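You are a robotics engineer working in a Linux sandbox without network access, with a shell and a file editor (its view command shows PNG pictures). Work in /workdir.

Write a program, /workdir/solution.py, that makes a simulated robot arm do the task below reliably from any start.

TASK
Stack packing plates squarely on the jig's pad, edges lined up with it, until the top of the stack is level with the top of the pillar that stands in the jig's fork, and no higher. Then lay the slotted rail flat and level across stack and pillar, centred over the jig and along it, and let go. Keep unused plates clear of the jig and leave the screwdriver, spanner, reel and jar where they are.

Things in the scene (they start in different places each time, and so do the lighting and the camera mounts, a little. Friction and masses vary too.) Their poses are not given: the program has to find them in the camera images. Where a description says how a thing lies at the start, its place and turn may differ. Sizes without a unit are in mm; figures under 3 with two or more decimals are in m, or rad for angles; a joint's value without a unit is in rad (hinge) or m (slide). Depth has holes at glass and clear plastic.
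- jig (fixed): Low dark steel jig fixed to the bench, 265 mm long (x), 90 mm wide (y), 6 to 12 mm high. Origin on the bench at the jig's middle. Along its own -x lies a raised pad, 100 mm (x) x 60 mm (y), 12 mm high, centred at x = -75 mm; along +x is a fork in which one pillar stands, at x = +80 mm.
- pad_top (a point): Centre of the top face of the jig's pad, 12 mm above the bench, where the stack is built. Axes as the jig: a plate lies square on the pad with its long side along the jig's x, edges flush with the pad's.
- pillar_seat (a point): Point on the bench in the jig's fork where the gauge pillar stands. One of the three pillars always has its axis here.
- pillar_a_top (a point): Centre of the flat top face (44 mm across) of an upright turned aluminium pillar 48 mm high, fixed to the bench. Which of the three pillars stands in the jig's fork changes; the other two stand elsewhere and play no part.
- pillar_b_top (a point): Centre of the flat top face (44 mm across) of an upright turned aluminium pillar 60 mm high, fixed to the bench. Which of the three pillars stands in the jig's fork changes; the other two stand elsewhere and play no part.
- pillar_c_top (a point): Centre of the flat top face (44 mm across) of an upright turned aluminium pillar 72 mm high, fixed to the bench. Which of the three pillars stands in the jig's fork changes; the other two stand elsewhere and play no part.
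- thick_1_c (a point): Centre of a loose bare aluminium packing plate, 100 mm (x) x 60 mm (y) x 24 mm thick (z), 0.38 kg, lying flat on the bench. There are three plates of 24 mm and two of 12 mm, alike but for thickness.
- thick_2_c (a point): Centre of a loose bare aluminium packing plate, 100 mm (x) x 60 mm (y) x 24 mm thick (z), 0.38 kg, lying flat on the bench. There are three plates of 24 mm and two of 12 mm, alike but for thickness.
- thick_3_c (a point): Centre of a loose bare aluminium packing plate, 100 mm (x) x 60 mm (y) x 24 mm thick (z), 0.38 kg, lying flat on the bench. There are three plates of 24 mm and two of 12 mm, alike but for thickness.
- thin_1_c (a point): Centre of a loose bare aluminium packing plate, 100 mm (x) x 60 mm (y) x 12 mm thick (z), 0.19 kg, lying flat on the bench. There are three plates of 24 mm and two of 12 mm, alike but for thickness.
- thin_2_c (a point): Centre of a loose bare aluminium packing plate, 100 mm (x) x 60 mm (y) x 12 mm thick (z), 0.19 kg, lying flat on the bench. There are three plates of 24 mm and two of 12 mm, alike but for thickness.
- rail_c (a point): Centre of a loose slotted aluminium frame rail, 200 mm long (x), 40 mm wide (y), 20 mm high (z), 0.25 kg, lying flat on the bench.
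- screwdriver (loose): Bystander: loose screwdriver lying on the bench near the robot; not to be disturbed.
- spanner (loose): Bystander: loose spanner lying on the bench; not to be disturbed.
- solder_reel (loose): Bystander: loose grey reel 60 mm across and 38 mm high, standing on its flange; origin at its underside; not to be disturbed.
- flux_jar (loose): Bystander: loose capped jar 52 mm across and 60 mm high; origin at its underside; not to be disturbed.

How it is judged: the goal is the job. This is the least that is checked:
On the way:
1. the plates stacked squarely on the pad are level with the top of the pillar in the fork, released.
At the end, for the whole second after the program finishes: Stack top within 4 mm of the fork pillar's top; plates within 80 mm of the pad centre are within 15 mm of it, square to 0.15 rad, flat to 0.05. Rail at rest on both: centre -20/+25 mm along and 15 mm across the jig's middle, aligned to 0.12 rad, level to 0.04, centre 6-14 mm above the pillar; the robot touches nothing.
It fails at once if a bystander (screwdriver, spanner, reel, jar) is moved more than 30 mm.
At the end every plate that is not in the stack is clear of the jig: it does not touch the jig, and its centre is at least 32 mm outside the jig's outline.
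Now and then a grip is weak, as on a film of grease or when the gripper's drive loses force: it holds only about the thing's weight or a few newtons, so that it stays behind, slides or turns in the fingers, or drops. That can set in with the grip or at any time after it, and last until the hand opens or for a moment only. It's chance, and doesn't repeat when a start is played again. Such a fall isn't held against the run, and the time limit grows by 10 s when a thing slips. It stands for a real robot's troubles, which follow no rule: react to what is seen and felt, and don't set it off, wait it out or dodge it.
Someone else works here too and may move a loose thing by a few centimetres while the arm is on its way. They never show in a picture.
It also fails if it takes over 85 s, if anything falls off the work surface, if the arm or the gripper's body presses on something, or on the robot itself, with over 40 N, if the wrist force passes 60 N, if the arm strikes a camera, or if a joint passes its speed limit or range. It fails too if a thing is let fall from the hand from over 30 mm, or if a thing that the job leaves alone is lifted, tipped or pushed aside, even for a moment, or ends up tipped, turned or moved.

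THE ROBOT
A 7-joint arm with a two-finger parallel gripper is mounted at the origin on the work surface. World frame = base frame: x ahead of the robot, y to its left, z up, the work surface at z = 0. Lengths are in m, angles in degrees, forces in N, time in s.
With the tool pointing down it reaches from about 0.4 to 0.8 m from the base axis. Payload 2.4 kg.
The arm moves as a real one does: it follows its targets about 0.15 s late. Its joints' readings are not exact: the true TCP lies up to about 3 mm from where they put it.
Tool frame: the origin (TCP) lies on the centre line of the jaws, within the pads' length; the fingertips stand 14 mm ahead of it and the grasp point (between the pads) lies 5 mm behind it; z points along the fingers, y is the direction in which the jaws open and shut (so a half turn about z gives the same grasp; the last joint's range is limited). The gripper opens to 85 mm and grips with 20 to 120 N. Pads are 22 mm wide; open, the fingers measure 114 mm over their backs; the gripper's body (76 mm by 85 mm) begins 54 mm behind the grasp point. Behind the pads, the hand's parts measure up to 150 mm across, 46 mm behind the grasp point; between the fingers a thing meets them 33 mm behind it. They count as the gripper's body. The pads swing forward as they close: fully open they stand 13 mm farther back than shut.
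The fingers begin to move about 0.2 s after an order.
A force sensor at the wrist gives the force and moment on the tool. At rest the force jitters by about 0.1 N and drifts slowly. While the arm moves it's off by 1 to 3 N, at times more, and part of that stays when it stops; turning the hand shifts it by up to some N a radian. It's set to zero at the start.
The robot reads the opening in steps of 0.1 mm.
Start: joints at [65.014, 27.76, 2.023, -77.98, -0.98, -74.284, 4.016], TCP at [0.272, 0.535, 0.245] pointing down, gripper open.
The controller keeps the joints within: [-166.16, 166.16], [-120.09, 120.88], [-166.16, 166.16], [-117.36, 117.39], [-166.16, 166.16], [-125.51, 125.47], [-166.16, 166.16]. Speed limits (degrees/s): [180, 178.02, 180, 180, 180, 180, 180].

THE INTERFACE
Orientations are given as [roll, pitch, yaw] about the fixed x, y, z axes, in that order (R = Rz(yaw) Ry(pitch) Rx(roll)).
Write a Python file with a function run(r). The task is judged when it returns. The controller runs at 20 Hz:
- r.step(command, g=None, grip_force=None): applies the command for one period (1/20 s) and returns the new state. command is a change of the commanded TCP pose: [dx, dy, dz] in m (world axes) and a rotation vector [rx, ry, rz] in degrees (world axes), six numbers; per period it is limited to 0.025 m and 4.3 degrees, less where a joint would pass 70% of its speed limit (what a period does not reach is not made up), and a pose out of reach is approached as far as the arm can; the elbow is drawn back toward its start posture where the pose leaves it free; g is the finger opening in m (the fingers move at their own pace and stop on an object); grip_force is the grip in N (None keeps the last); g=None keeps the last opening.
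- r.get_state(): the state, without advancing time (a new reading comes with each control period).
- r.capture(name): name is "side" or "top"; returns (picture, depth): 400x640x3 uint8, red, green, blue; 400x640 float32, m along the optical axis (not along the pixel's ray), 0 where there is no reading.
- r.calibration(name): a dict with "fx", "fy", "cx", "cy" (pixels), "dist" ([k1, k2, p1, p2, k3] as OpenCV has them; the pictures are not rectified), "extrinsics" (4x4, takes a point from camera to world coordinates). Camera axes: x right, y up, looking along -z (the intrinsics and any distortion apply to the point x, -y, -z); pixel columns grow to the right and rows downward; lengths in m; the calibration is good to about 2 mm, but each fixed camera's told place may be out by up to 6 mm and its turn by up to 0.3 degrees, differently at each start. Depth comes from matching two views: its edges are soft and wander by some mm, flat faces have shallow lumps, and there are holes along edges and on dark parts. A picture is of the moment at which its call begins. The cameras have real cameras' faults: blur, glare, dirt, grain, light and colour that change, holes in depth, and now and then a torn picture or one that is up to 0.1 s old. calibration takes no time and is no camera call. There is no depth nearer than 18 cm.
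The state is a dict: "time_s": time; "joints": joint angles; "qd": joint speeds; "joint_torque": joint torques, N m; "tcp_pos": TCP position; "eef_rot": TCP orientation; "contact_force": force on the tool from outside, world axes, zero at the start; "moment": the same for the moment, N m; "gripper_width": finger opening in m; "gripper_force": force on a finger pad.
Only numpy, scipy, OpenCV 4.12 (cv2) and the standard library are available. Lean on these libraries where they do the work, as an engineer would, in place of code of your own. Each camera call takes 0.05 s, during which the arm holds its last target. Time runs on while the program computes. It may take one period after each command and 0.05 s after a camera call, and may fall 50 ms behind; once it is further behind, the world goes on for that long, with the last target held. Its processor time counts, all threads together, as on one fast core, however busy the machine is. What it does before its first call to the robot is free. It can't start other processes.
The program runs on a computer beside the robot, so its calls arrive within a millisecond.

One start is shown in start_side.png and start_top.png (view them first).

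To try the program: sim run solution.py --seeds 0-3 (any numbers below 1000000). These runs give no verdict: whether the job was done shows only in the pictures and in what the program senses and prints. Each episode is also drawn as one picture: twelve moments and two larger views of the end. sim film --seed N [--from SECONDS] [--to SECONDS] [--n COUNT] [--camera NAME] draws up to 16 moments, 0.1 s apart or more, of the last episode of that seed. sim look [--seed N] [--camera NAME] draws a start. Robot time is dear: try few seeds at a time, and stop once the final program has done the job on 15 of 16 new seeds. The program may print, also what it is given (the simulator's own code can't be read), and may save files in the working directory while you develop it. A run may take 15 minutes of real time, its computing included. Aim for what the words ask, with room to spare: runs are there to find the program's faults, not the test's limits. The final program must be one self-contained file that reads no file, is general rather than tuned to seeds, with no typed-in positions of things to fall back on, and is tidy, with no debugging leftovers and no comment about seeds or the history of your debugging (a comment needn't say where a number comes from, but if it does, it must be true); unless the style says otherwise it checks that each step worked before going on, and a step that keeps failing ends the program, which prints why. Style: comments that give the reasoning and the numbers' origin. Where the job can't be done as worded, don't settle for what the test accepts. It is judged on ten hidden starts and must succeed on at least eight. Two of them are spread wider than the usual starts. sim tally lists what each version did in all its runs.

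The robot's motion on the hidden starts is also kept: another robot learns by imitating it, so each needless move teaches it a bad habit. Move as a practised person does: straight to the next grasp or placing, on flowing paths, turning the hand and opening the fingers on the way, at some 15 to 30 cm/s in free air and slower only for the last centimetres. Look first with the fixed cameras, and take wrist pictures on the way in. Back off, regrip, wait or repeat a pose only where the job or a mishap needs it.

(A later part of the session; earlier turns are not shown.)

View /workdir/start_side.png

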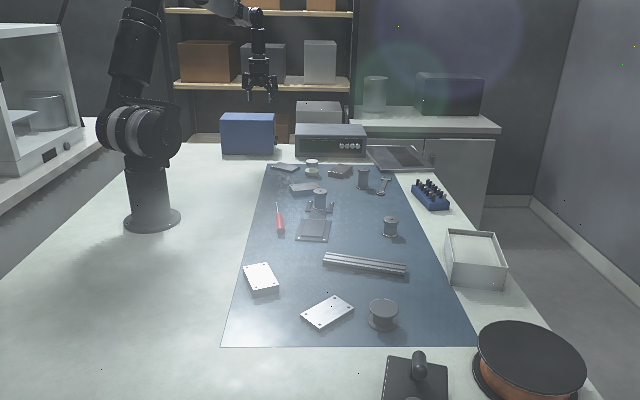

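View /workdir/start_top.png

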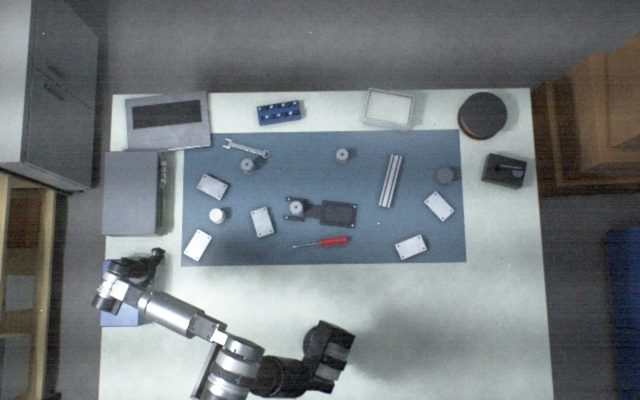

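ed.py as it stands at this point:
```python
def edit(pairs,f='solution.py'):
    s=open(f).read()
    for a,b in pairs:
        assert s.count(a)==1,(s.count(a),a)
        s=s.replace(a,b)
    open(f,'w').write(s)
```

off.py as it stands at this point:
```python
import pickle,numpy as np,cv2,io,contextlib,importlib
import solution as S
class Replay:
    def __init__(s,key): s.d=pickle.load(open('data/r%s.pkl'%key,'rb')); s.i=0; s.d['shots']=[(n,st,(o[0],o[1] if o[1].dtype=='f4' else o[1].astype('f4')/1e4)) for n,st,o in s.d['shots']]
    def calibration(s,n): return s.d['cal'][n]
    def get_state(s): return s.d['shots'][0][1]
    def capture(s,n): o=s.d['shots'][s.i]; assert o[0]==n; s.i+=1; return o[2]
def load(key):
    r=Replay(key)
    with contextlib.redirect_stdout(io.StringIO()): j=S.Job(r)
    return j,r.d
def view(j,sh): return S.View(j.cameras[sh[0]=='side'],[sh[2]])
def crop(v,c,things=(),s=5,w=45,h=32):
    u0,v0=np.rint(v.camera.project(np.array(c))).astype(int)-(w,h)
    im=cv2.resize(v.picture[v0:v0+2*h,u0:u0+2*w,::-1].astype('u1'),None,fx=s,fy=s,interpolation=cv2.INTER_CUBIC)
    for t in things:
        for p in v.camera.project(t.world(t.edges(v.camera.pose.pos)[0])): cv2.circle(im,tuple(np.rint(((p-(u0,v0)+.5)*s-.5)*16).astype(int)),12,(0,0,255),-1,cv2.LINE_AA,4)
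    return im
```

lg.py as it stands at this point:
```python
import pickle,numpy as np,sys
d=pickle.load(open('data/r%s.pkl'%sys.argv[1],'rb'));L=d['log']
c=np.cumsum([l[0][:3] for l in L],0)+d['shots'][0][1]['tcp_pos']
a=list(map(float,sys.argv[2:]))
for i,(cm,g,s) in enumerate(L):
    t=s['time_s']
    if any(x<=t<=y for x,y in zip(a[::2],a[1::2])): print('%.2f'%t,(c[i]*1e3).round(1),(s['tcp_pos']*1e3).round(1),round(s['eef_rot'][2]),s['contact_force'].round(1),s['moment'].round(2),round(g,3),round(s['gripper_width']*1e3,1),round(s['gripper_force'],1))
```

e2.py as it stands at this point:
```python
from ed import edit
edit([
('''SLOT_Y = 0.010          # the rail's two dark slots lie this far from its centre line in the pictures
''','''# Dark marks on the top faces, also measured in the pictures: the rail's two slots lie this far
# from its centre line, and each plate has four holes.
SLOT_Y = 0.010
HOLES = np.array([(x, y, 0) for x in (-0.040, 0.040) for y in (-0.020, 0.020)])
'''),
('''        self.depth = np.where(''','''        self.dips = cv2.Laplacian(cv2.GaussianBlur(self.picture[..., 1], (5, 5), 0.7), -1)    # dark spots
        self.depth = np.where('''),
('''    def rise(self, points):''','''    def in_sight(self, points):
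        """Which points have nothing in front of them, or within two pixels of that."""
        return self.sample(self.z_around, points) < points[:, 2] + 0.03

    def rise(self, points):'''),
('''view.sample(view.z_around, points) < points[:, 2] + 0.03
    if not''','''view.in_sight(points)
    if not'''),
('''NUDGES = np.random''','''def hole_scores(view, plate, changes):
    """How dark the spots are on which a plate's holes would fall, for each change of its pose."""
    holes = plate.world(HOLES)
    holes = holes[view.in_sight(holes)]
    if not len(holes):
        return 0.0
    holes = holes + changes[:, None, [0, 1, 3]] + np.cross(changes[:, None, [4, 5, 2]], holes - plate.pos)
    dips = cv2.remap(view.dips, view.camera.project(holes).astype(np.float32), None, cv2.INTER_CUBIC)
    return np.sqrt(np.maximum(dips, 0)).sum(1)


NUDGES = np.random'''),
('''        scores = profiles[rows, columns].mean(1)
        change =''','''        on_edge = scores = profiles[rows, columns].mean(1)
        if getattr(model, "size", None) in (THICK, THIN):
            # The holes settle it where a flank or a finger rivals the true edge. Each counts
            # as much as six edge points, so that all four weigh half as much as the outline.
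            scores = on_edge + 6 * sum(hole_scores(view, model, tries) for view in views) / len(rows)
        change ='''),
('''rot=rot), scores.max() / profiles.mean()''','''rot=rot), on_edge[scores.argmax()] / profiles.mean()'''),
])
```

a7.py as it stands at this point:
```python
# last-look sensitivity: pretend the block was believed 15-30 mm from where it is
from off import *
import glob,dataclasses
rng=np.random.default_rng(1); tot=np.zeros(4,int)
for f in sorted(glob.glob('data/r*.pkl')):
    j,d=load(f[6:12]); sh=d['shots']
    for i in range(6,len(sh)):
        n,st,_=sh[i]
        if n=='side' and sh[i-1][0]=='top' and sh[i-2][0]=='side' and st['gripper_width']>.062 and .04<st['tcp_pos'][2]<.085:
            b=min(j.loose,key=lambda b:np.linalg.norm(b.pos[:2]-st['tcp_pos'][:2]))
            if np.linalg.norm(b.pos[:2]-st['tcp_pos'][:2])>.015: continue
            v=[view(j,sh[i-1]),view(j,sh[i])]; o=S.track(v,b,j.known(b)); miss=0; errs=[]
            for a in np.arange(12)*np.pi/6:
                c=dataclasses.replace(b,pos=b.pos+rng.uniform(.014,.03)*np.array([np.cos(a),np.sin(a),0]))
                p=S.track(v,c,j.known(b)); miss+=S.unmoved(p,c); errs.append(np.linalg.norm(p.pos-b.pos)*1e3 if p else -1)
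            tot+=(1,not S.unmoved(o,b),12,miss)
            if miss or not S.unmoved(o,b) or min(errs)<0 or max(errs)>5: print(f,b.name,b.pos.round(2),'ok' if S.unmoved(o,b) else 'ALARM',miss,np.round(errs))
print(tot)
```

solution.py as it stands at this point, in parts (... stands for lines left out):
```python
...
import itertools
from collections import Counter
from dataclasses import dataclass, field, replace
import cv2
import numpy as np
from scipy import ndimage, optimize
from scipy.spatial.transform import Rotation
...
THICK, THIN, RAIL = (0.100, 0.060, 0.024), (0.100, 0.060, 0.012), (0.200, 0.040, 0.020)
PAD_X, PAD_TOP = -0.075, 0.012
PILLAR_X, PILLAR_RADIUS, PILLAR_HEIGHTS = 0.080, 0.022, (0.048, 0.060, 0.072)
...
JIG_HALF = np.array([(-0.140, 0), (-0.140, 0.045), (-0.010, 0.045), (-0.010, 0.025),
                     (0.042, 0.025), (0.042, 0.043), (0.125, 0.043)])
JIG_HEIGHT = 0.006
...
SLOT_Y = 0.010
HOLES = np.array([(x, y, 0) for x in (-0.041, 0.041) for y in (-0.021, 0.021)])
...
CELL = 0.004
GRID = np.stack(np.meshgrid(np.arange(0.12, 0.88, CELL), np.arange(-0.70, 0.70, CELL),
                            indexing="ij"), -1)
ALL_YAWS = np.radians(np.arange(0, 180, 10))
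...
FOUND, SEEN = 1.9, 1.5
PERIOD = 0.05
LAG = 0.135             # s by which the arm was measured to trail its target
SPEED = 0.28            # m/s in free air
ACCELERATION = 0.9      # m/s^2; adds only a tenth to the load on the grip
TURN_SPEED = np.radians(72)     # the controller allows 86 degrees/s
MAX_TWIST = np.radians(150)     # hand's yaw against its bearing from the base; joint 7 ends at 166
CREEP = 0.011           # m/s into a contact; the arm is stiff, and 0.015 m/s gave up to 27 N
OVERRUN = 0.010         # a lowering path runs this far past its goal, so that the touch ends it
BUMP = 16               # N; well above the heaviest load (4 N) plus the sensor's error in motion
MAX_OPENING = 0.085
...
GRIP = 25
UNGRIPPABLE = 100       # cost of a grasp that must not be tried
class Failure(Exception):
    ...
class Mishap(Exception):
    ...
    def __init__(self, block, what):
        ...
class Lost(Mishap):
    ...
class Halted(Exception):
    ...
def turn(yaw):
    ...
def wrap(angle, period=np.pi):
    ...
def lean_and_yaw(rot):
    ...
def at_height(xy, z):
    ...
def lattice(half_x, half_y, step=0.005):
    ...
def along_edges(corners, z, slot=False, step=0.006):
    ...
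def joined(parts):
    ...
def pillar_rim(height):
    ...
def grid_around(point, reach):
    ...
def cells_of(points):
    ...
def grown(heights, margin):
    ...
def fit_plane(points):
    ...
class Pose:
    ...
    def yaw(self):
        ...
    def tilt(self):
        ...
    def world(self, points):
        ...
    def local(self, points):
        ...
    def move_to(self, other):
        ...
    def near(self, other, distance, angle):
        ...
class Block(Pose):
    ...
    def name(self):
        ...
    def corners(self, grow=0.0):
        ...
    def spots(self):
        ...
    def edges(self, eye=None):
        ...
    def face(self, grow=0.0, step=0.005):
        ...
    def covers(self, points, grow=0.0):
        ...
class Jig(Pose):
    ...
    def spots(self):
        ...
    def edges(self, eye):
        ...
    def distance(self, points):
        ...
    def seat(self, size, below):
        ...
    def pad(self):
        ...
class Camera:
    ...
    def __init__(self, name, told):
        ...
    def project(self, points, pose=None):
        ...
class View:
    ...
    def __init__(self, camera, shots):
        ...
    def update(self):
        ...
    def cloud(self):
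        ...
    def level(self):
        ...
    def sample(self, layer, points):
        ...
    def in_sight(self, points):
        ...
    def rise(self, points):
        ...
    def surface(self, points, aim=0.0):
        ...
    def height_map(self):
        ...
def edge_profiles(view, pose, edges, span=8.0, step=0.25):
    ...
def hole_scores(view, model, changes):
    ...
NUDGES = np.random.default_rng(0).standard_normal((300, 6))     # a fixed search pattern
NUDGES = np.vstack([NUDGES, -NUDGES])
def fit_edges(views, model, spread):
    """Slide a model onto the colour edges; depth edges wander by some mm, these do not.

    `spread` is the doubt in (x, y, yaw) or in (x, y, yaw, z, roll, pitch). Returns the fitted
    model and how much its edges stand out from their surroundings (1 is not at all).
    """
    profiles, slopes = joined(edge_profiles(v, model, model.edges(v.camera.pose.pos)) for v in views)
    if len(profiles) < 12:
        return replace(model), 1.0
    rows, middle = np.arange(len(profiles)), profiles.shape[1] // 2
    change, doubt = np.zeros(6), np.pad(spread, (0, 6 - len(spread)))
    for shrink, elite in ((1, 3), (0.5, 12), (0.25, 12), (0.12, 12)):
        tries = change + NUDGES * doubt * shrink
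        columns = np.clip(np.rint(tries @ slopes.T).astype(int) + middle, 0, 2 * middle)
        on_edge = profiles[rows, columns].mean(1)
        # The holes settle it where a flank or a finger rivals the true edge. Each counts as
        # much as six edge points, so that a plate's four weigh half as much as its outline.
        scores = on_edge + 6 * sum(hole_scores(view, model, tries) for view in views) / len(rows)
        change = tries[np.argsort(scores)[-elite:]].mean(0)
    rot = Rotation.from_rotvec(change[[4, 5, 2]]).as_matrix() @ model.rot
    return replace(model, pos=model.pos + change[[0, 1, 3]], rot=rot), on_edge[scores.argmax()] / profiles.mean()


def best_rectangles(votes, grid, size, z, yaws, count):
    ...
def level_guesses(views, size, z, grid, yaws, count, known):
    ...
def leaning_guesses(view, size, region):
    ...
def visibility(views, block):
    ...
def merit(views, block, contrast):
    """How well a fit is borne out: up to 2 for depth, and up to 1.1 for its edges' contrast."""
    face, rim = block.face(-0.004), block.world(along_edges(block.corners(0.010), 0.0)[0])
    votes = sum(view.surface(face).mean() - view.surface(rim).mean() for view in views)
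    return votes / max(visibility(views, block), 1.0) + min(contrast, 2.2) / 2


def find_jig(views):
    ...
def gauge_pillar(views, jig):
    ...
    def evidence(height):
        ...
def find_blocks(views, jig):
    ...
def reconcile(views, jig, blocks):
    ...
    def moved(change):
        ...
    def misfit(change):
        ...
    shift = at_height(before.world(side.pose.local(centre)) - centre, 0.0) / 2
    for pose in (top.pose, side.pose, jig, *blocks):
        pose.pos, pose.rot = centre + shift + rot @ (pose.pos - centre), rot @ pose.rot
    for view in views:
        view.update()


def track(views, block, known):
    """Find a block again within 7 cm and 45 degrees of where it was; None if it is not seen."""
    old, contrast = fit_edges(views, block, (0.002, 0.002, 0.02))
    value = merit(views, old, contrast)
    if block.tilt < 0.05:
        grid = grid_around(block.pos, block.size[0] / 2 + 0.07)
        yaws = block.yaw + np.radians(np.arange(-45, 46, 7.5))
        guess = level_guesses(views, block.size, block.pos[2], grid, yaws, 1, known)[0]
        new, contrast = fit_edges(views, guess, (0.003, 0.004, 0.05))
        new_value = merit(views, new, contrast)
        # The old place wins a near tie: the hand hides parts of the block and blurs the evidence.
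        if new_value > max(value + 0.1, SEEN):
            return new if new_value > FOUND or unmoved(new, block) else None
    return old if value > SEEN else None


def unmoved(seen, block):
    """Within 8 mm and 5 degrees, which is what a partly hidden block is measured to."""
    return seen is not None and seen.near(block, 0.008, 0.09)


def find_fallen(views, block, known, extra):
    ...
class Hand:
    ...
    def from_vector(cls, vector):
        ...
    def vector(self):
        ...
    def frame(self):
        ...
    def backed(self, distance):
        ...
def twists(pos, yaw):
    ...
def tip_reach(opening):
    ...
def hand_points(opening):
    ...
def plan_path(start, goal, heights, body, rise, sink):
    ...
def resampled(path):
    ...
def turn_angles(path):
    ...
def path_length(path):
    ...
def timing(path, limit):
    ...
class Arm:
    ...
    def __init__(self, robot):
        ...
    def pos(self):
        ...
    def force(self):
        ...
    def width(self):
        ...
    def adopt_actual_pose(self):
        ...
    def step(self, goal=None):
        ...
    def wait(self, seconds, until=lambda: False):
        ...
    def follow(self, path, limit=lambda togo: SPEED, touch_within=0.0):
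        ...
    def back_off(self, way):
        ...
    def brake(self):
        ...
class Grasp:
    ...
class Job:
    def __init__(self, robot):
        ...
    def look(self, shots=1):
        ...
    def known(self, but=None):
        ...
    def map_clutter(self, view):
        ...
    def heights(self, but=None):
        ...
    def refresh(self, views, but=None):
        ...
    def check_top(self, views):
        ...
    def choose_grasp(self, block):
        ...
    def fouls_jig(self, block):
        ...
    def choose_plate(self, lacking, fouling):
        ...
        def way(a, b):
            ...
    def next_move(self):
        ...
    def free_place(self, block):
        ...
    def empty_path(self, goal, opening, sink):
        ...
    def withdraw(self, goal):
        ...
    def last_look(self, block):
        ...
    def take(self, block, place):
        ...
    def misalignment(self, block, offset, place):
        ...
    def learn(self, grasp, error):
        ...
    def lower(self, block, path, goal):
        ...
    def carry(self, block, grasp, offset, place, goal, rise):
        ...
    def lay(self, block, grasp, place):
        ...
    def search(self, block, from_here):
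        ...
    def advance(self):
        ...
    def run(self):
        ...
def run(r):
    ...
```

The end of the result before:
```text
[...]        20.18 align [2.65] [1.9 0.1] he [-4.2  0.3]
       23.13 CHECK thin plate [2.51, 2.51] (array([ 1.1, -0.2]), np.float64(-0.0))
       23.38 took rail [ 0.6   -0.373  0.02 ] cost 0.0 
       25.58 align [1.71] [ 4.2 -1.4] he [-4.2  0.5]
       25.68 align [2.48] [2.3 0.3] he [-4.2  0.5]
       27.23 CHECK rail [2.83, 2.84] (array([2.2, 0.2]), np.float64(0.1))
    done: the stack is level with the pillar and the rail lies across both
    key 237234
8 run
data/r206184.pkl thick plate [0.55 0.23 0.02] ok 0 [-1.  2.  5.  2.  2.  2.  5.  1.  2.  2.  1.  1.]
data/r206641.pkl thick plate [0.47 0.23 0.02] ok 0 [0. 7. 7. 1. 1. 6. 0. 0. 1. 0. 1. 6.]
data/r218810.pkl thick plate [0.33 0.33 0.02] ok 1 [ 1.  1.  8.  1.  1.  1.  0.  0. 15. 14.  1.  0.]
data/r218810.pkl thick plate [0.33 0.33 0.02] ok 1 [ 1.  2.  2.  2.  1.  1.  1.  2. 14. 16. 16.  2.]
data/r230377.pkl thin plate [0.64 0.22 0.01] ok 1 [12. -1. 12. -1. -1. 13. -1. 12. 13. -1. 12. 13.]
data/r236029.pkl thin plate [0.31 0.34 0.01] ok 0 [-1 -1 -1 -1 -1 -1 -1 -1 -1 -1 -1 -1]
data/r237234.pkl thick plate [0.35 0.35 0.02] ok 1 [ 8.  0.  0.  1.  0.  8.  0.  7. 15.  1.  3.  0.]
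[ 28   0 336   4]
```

```bash
cd /workdir; cat > e5.py <<'E'
from ed import edit
s=open('solution.py').read()
a=s.index("def track("); b=s.index("def unmoved")
s=s[:a]+'''def track(views, block, known):
    """Find a block again within 7 cm and 45 degrees of where it was; None if it is not seen."""
    # Depth finds a block that went far. For a nudge, edges do better where the hand hides much.
    guesses = [block, fit_edges(views, block, (0.012, 0.012, 0.0))[0]]
    if block.tilt < 0.05:
        grid = grid_around(block.pos, block.size[0] / 2 + 0.07)
        yaws = block.yaw + np.radians(np.arange(-45, 46, 7.5))
        guesses += level_guesses(views, block.size, block.pos[2], grid, yaws, 1, known)
    spreads = ((0.002, 0.002, 0.02), (0.002, 0.002, 0.02), (0.005, 0.005, 0.06))
    fits = [fit_edges(views, guess, spread) for guess, spread in zip(guesses, spreads)]
    value, best = max(((merit(views, *fit), fit[0]) for fit in fits), key=lambda pair: pair[0])
    return best if value > (SEEN if unmoved(best, block) else FOUND) else None


'''+s[b:]
open('solution.py','w').write(s)
edit([
('''        on_edge = profiles[rows, columns].mean(1)
''',''),
("scores = on_edge + 6 *","scores = profiles[rows, columns].mean(1) + 6 *"),
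("on_edge[scores.argmax()] / profiles.mean()","scores.max() / profiles.mean()"),
("min(contrast, 2.2) / 2","min(contrast, 4.0) / 3"),
])
E
python3 e5.py; cat > a9.py <<'E'
from off import *
import glob
for f in sorted(glob.glob('data/r*.pkl'))+sorted(glob.glob('old/r*')):
    import shutil,os
    k=f[-10:-4]
    if f.startswith('old') and not os.path.exists('data/o'+k): os.symlink('../'+f,'data/ro'+k+'.pkl') if not os.path.exists('data/ro'+k+'.pkl') else 0
    if 'ro' in f: continue
    j,d=load(k if f.startswith('data') else 'o'+k); vs=[S.View(c,[s[2] for s in d['shots'][3*i:3*i+3]]) for i,c in enumerate(j.cameras)]
    T=[];F=[]
    for size in(S.RAIL,S.THICK,S.THIN):
        for g in S.level_guesses(vs,size,size[2],S.GRID,S.ALL_YAWS,6,[j.jig.pad()]):
            b,c=S.fit_edges(vs,g,(.004,.004,.06)); m=S.merit(vs,b,c)
            if any(x.size==size and x.near(b,.01,.1) for x in j.loose): T.append((round(float(m),2),round(float(c),1)))
            else: F.append((round(float(m),2),round(float(c),1),b.name[:5],b.pos[:2].round(2).tolist(),any(x.covers(b.pos) for x in j.loose)))
    print(k,len(j.loose),sorted(T)[:3],sorted(F)[-1],sorted(x for x in F if not x[-1])[-1])
E
python3 a9.py;sed -i "s/glob.glob('data\/r\*.pkl')/glob.glob('data\/r[0-9]*.pkl')/" a7.py; python3 a7.py
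```

```text
206184 6 [(2.35, 2.9), (2.45, 2.5), (2.5, 2.7)] (1.71, 1.9, 'thin ', [0.61, 0.45], False) (1.71, 1.9, 'thin ', [0.61, 0.45], False)
206641 6 [(2.48, 3.1), (2.58, 2.5), (2.78, 3.7)] (1.7, 2.0, 'thin ', [0.61, -0.39], True) (1.64, 1.3, 'rail', [0.5, 0.6], False)
210132 6 [(2.61, 2.9), (2.63, 3.0), (2.69, 2.6)] (1.62, 2.1, 'thin ', [0.55, 0.46], False) (1.62, 2.1, 'thin ', [0.55, 0.46], False)
218810 6 [(2.31, 2.3), (2.58, 3.5), (2.61, 3.3)] (1.47, 2.0, 'thin ', [0.58, -0.17], True) (1.35, 2.3, 'thick', [0.75, 0.46], False)
230377 6 [(2.26, 3.1), (2.67, 3.2), (2.69, 2.6)] (1.69, 1.8, 'thin ', [0.6, 0.5], False) (1.69, 1.8, 'thin ', [0.6, 0.5], False)
233509 6 [(2.41, 2.8), (2.43, 3.0), (2.53, 3.5)] (1.61, 2.3, 'thin ', [0.76, 0.46], False) (1.61, 2.3, 'thin ', [0.76, 0.46], False)
236029 6 [(2.47, 3.3), (2.48, 3.1), (2.5, 2.5)] (1.68, 1.5, 'thin ', [0.57, 0.49], False) (1.68, 1.5, 'thin ', [0.57, 0.49], False)
237234 6 [(2.19, 2.5), (2.42, 2.8), (2.47, 2.6)] (1.47, 1.5, 'rail', [0.74, 0.51], False) (1.47, 1.5, 'rail', [0.74, 0.51], False)
196018 6 [(2.4, 2.4), (2.42, 3.1), (2.47, 2.9)] (1.64, 2.1, 'thin ', [0.44, 0.59], False) (1.64, 2.1, 'thin ', [0.44, 0.59], False)
199222 6 [(2.09, 2.5), (2.45, 3.0), (2.47, 2.7)] (1.53, 1.7, 'thin ', [0.46, 0.31], False) (1.53, 1.7, 'thin ', [0.46, 0.31], False)
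200278 6 [(2.22, 2.9), (2.52, 2.5), (2.55, 3.1)] (1.55, 1.7, 'thin ', [0.63, -0.23], True) (1.51, 1.9, 'thin ', [0.45, 0.61], False)
209175 6 [(2.41, 2.9), (2.61, 3.4), (2.77, 2.7)] (1.43, 2.2, 'rail', [0.46, -0.49], False) (1.43, 2.2, 'rail', [0.46, -0.49], False)
209588 6 [(2.54, 3.2), (2.55, 3.1), (2.59, 3.3)] (1.57, 2.0, 'thin ', [0.45, 0.6], False) (1.57, 2.0, 'thin ', [0.45, 0.6], False)
210651 6 [(2.31, 2.8), (2.5, 3.4), (2.61, 2.5)] (1.67, 2.0, 'thin ', [0.68, -0.4], False) (1.67, 2.0, 'thin ', [0.68, -0.4], False)
216728 6 [(2.21, 2.7), (2.25, 3.2), (2.37, 2.5)] (1.63, 1.7, 'thin ', [0.6, 0.49], False) (1.63, 1.7, 'thin ', [0.6, 0.49], False)
223681 6 [(2.36, 3.0), (2.48, 2.7), (2.55, 3.4)] (1.65, 1.6, 'thin ', [0.57, 0.5], False) (1.65, 1.6, 'thin ', [0.57, 0.5], False)
231175 6 [(2.51, 2.6), (2.57, 2.9), (2.68, 3.0)] (1.68, 2.0, 'thin ', [0.57, 0.46], False) (1.68, 2.0, 'thin ', [0.57, 0.46], False)
236342 6 [(2.48, 2.5), (2.57, 3.1), (2.58, 3.4)] (1.51, 1.8, 'thin ', [0.57, -0.4], True) (1.5, 1.9, 'thin ', [0.45, 0.6], False)
data/r230377.pkl thin plate [0.64 0.22 0.01] ok 0 [-1. -1. -1. -1. -1. -1. -1. -1. -1. -1. -1.  1.]
data/r233509.pkl thin plate [0.41 0.48 0.01] ok 0 [ 1. -1.  0. -1. -1. -1. -1. -1. -1. -1. -1. -1.]
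data/r237234.pkl thick plate [0.35 0.35 0.02] ok 1 [ 0.  1.  0.  0.  0.  8.  0.  0. 15. 15.  0.  0.]
[ 28   0 336   1]
```

```bash
cd /workdir; cat > a10.py <<'E'
from off import *
rows=[]
for k in('236029','206184','o209175'):
    j,d=load(k); H=j.heights(); v=view(j,d['shots'][0])
    im=v.sample(v.picture,S.at_height(S.GRID,0.01)).astype('u1')[...,::-1]
    h=cv2.applyColorMap(np.clip(np.sqrt(H/.08)*255,0,255).astype('u1'),cv2.COLORMAP_TURBO)
    rows.append(cv2.resize(np.hstack([im[::-1,::-1],h[::-1,::-1]]),None,fx=2.5,fy=2.5,interpolation=0))
j,d=load('237234'); pad=j.jig.seat(S.THICK,0); r=[]
for i,s in enumerate(d['shots']):
    if 11.3<s[1]['time_s']<11.6: r+=[crop(view(j,s),pad.pos,t,s=7,w=31,h=22) for t in([],[pad])]
r=np.hstack(r[:4]); rows.append(np.pad(r,((0,0),(0,rows[0].shape[1]-r.shape[1]),(0,0))))
cv2.imwrite('pics/a.png',np.vstack(rows))
E
python3 a10.py; python3 lg.py 237234 5.5 6 8.2 9.3
```

View /workdir/pics/a.png

```text
5.52 [346.  350.   11.6] [346.2 350.2  12.1] -7 [ 1.3 -0.4  0.2] [0.03 0.05 0.06] 0.0 85.0 0.0
5.57 [346.  350.   11.6] [346.2 350.3  12. ] -7 [ 1.  -0.5  0.3] [0.02 0.05 0.06] 0.0 79.5 0.0
5.62 [346.  350.   11.6] [346.1 350.4  11.9] -7 [ 1.2 -0.6  0.2] [0.04 0.05 0.04] 0.0 72.8 0.0
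5.67 [346.  350.   11.6] [346.  350.4  11.7] -7 [ 1.  -0.5  0.2] [0.02 0.06 0.07] 0.0 65.9 0.0
5.72 [346.  350.   11.6] [346.2 350.4  11.8] -7 [ 0.2 -0.6 12.2] [-0.2   0.27  0.01] 0.0 59.9 24.5
5.77 [346.  350.   12.8] [346.2 350.4  11.9] -7 [ 0.6 -0.8  4.8] [-0.11  0.13  0.06] 0.0 59.9 26.0
5.82 [346.  350.   16.2] [346.3 350.4  11.9] -7 [ 0.8 -0.4  0.4] [-0.07  0.11  0.05] 0.0 59.9 26.6
5.87 [346.  349.9  21.8] [346.1 350.3  12.3] -7 [ 1.5 -0.1 -3.3] [0.03 0.04 0.04] 0.0 59.8 27.4
5.92 [346.8 347.8  29.1] [345.6 349.7  14.1] -7 [ 1.7 -0.7 -3.5] [0.   0.06 0.05] 0.0 59.8 27.4
5.97 [349.1 342.2  36.6] [344.8 349.1  17.6] -7 [ 1.4  0.2 -3.1] [0.06 0.12 0.05] 0.0 59.8 27.4
8.37 [513.1 -66.8  27.3] [512.7 -66.9  28.5] -91 [ 1.1 -2.1 -2.8] [0.09 0.04 0.06] 0.0 59.8 27.4
8.42 [514.7 -65.4  27.3] [512.8 -67.1  28.4] -91 [ 0.9 -2.2 -3. ] [0.08 0.06 0.06] 0.0 59.8 27.4
8.47 [516.  -64.2  27.3] [512.8 -66.8  28. ] -91 [ 0.6 -2.  -2.7] [0.04 0.06 0.04] 0.0 59.8 27.4
8.52 [517.  -63.3  27.3] [513.  -66.   27.5] -91 [ 0.6 -2.1 -2.9] [0.09 0.09 0.05] 0.0 59.8 27.4
8.57 [517.3 -63.   26.5] [513.7 -64.8  27. ] -91 [ 0.7 -2.2 -3. ] [0.12 0.04 0.07] 0.0 59.8 27.4
8.62 [517.3 -63.   25.6] [514.9 -63.7  26.7] -91 [ 0.7 -2.  -2.8] [0.12 0.03 0.06] 0.0 59.8 27.4
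8.67 [517.3 -63.   24.9] [515.9 -62.9  26.2] -91 [ 0.7 -1.7 -2.7] [0.13 0.01 0.06] 0.0 59.8 27.4
8.72 [517.3 -63.   24.3] [516.6 -62.6  25.5] -91 [ 0.8 -1.2 -3.2] [0.11 0.04 0.05] 0.0 59.8 27.4
8.77 [517.3 -63.   23.7] [517.3 -62.5  25.1] -91 [ 0.7 -1.4 -3. ] [0.1  0.05 0.05] 0.0 59.8 27.4
8.82 [517.3 -63.   23.2] [518.1 -62.6  24.8] -91 [ 0.9 -1.4 -2.7] [0.09 0.03 0.06] 0.0 59.8 27.4
8.87 [517.3 -63.   22.6] [518.3 -62.7  24.5] -91 [ 1.2 -1.6 -2.9] [0.1  0.03 0.04] 0.0 59.8 27.4
8.92 [517.3 -63.   22.1] [518.2 -62.8  24. ] -91 [ 0.7 -1.7 -1.3] [0.07 0.05 0.03] 0.0 59.8 27.6
8.97 [517.3 -63.   21.5] [518.2 -62.8  23.9] -91 [-0.3 -0.2  8.1] [0.3  0.38 0.06] 0.0 59.8 28.6
9.02 [517.3 -63.   24.4] [518.3 -62.9  23.9] -91 [-0.4 -0.6 10.1] [0.28 0.51 0.05] 0.078 59.8 28.7
9.07 [517.3 -63.   24.4] [518.3 -62.9  24. ] -91 [ 0.8 -1.7  1.1] [0.11 0.2  0.06] 0.078 59.8 27.9
9.12 [517.3 -63.   24.4] [518.2 -62.9  24.1] -91 [ 1.2 -2.1 -2.7] [0.09 0.03 0.07] 0.078 59.8 27.5
9.17 [517.3 -63.   24.4] [517.8 -62.8  24.2] -91 [ 0.8 -1.8 -2.8] [0.1  0.04 0.06] 0.078 59.8 27.4
9.22 [517.3 -63.   24.4] [517.7 -62.8  24.5] -91 [ 0.8 -1.6  0.1] [0.07 0.06 0.06] 0.078 65.7 0.0
9.27 [517.3 -63.   24.4] [517.8 -62.9  24.8] -91 [ 0.9 -1.6  0.1] [0.05 0.03 0.03] 0.078 72.7 0.0
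```

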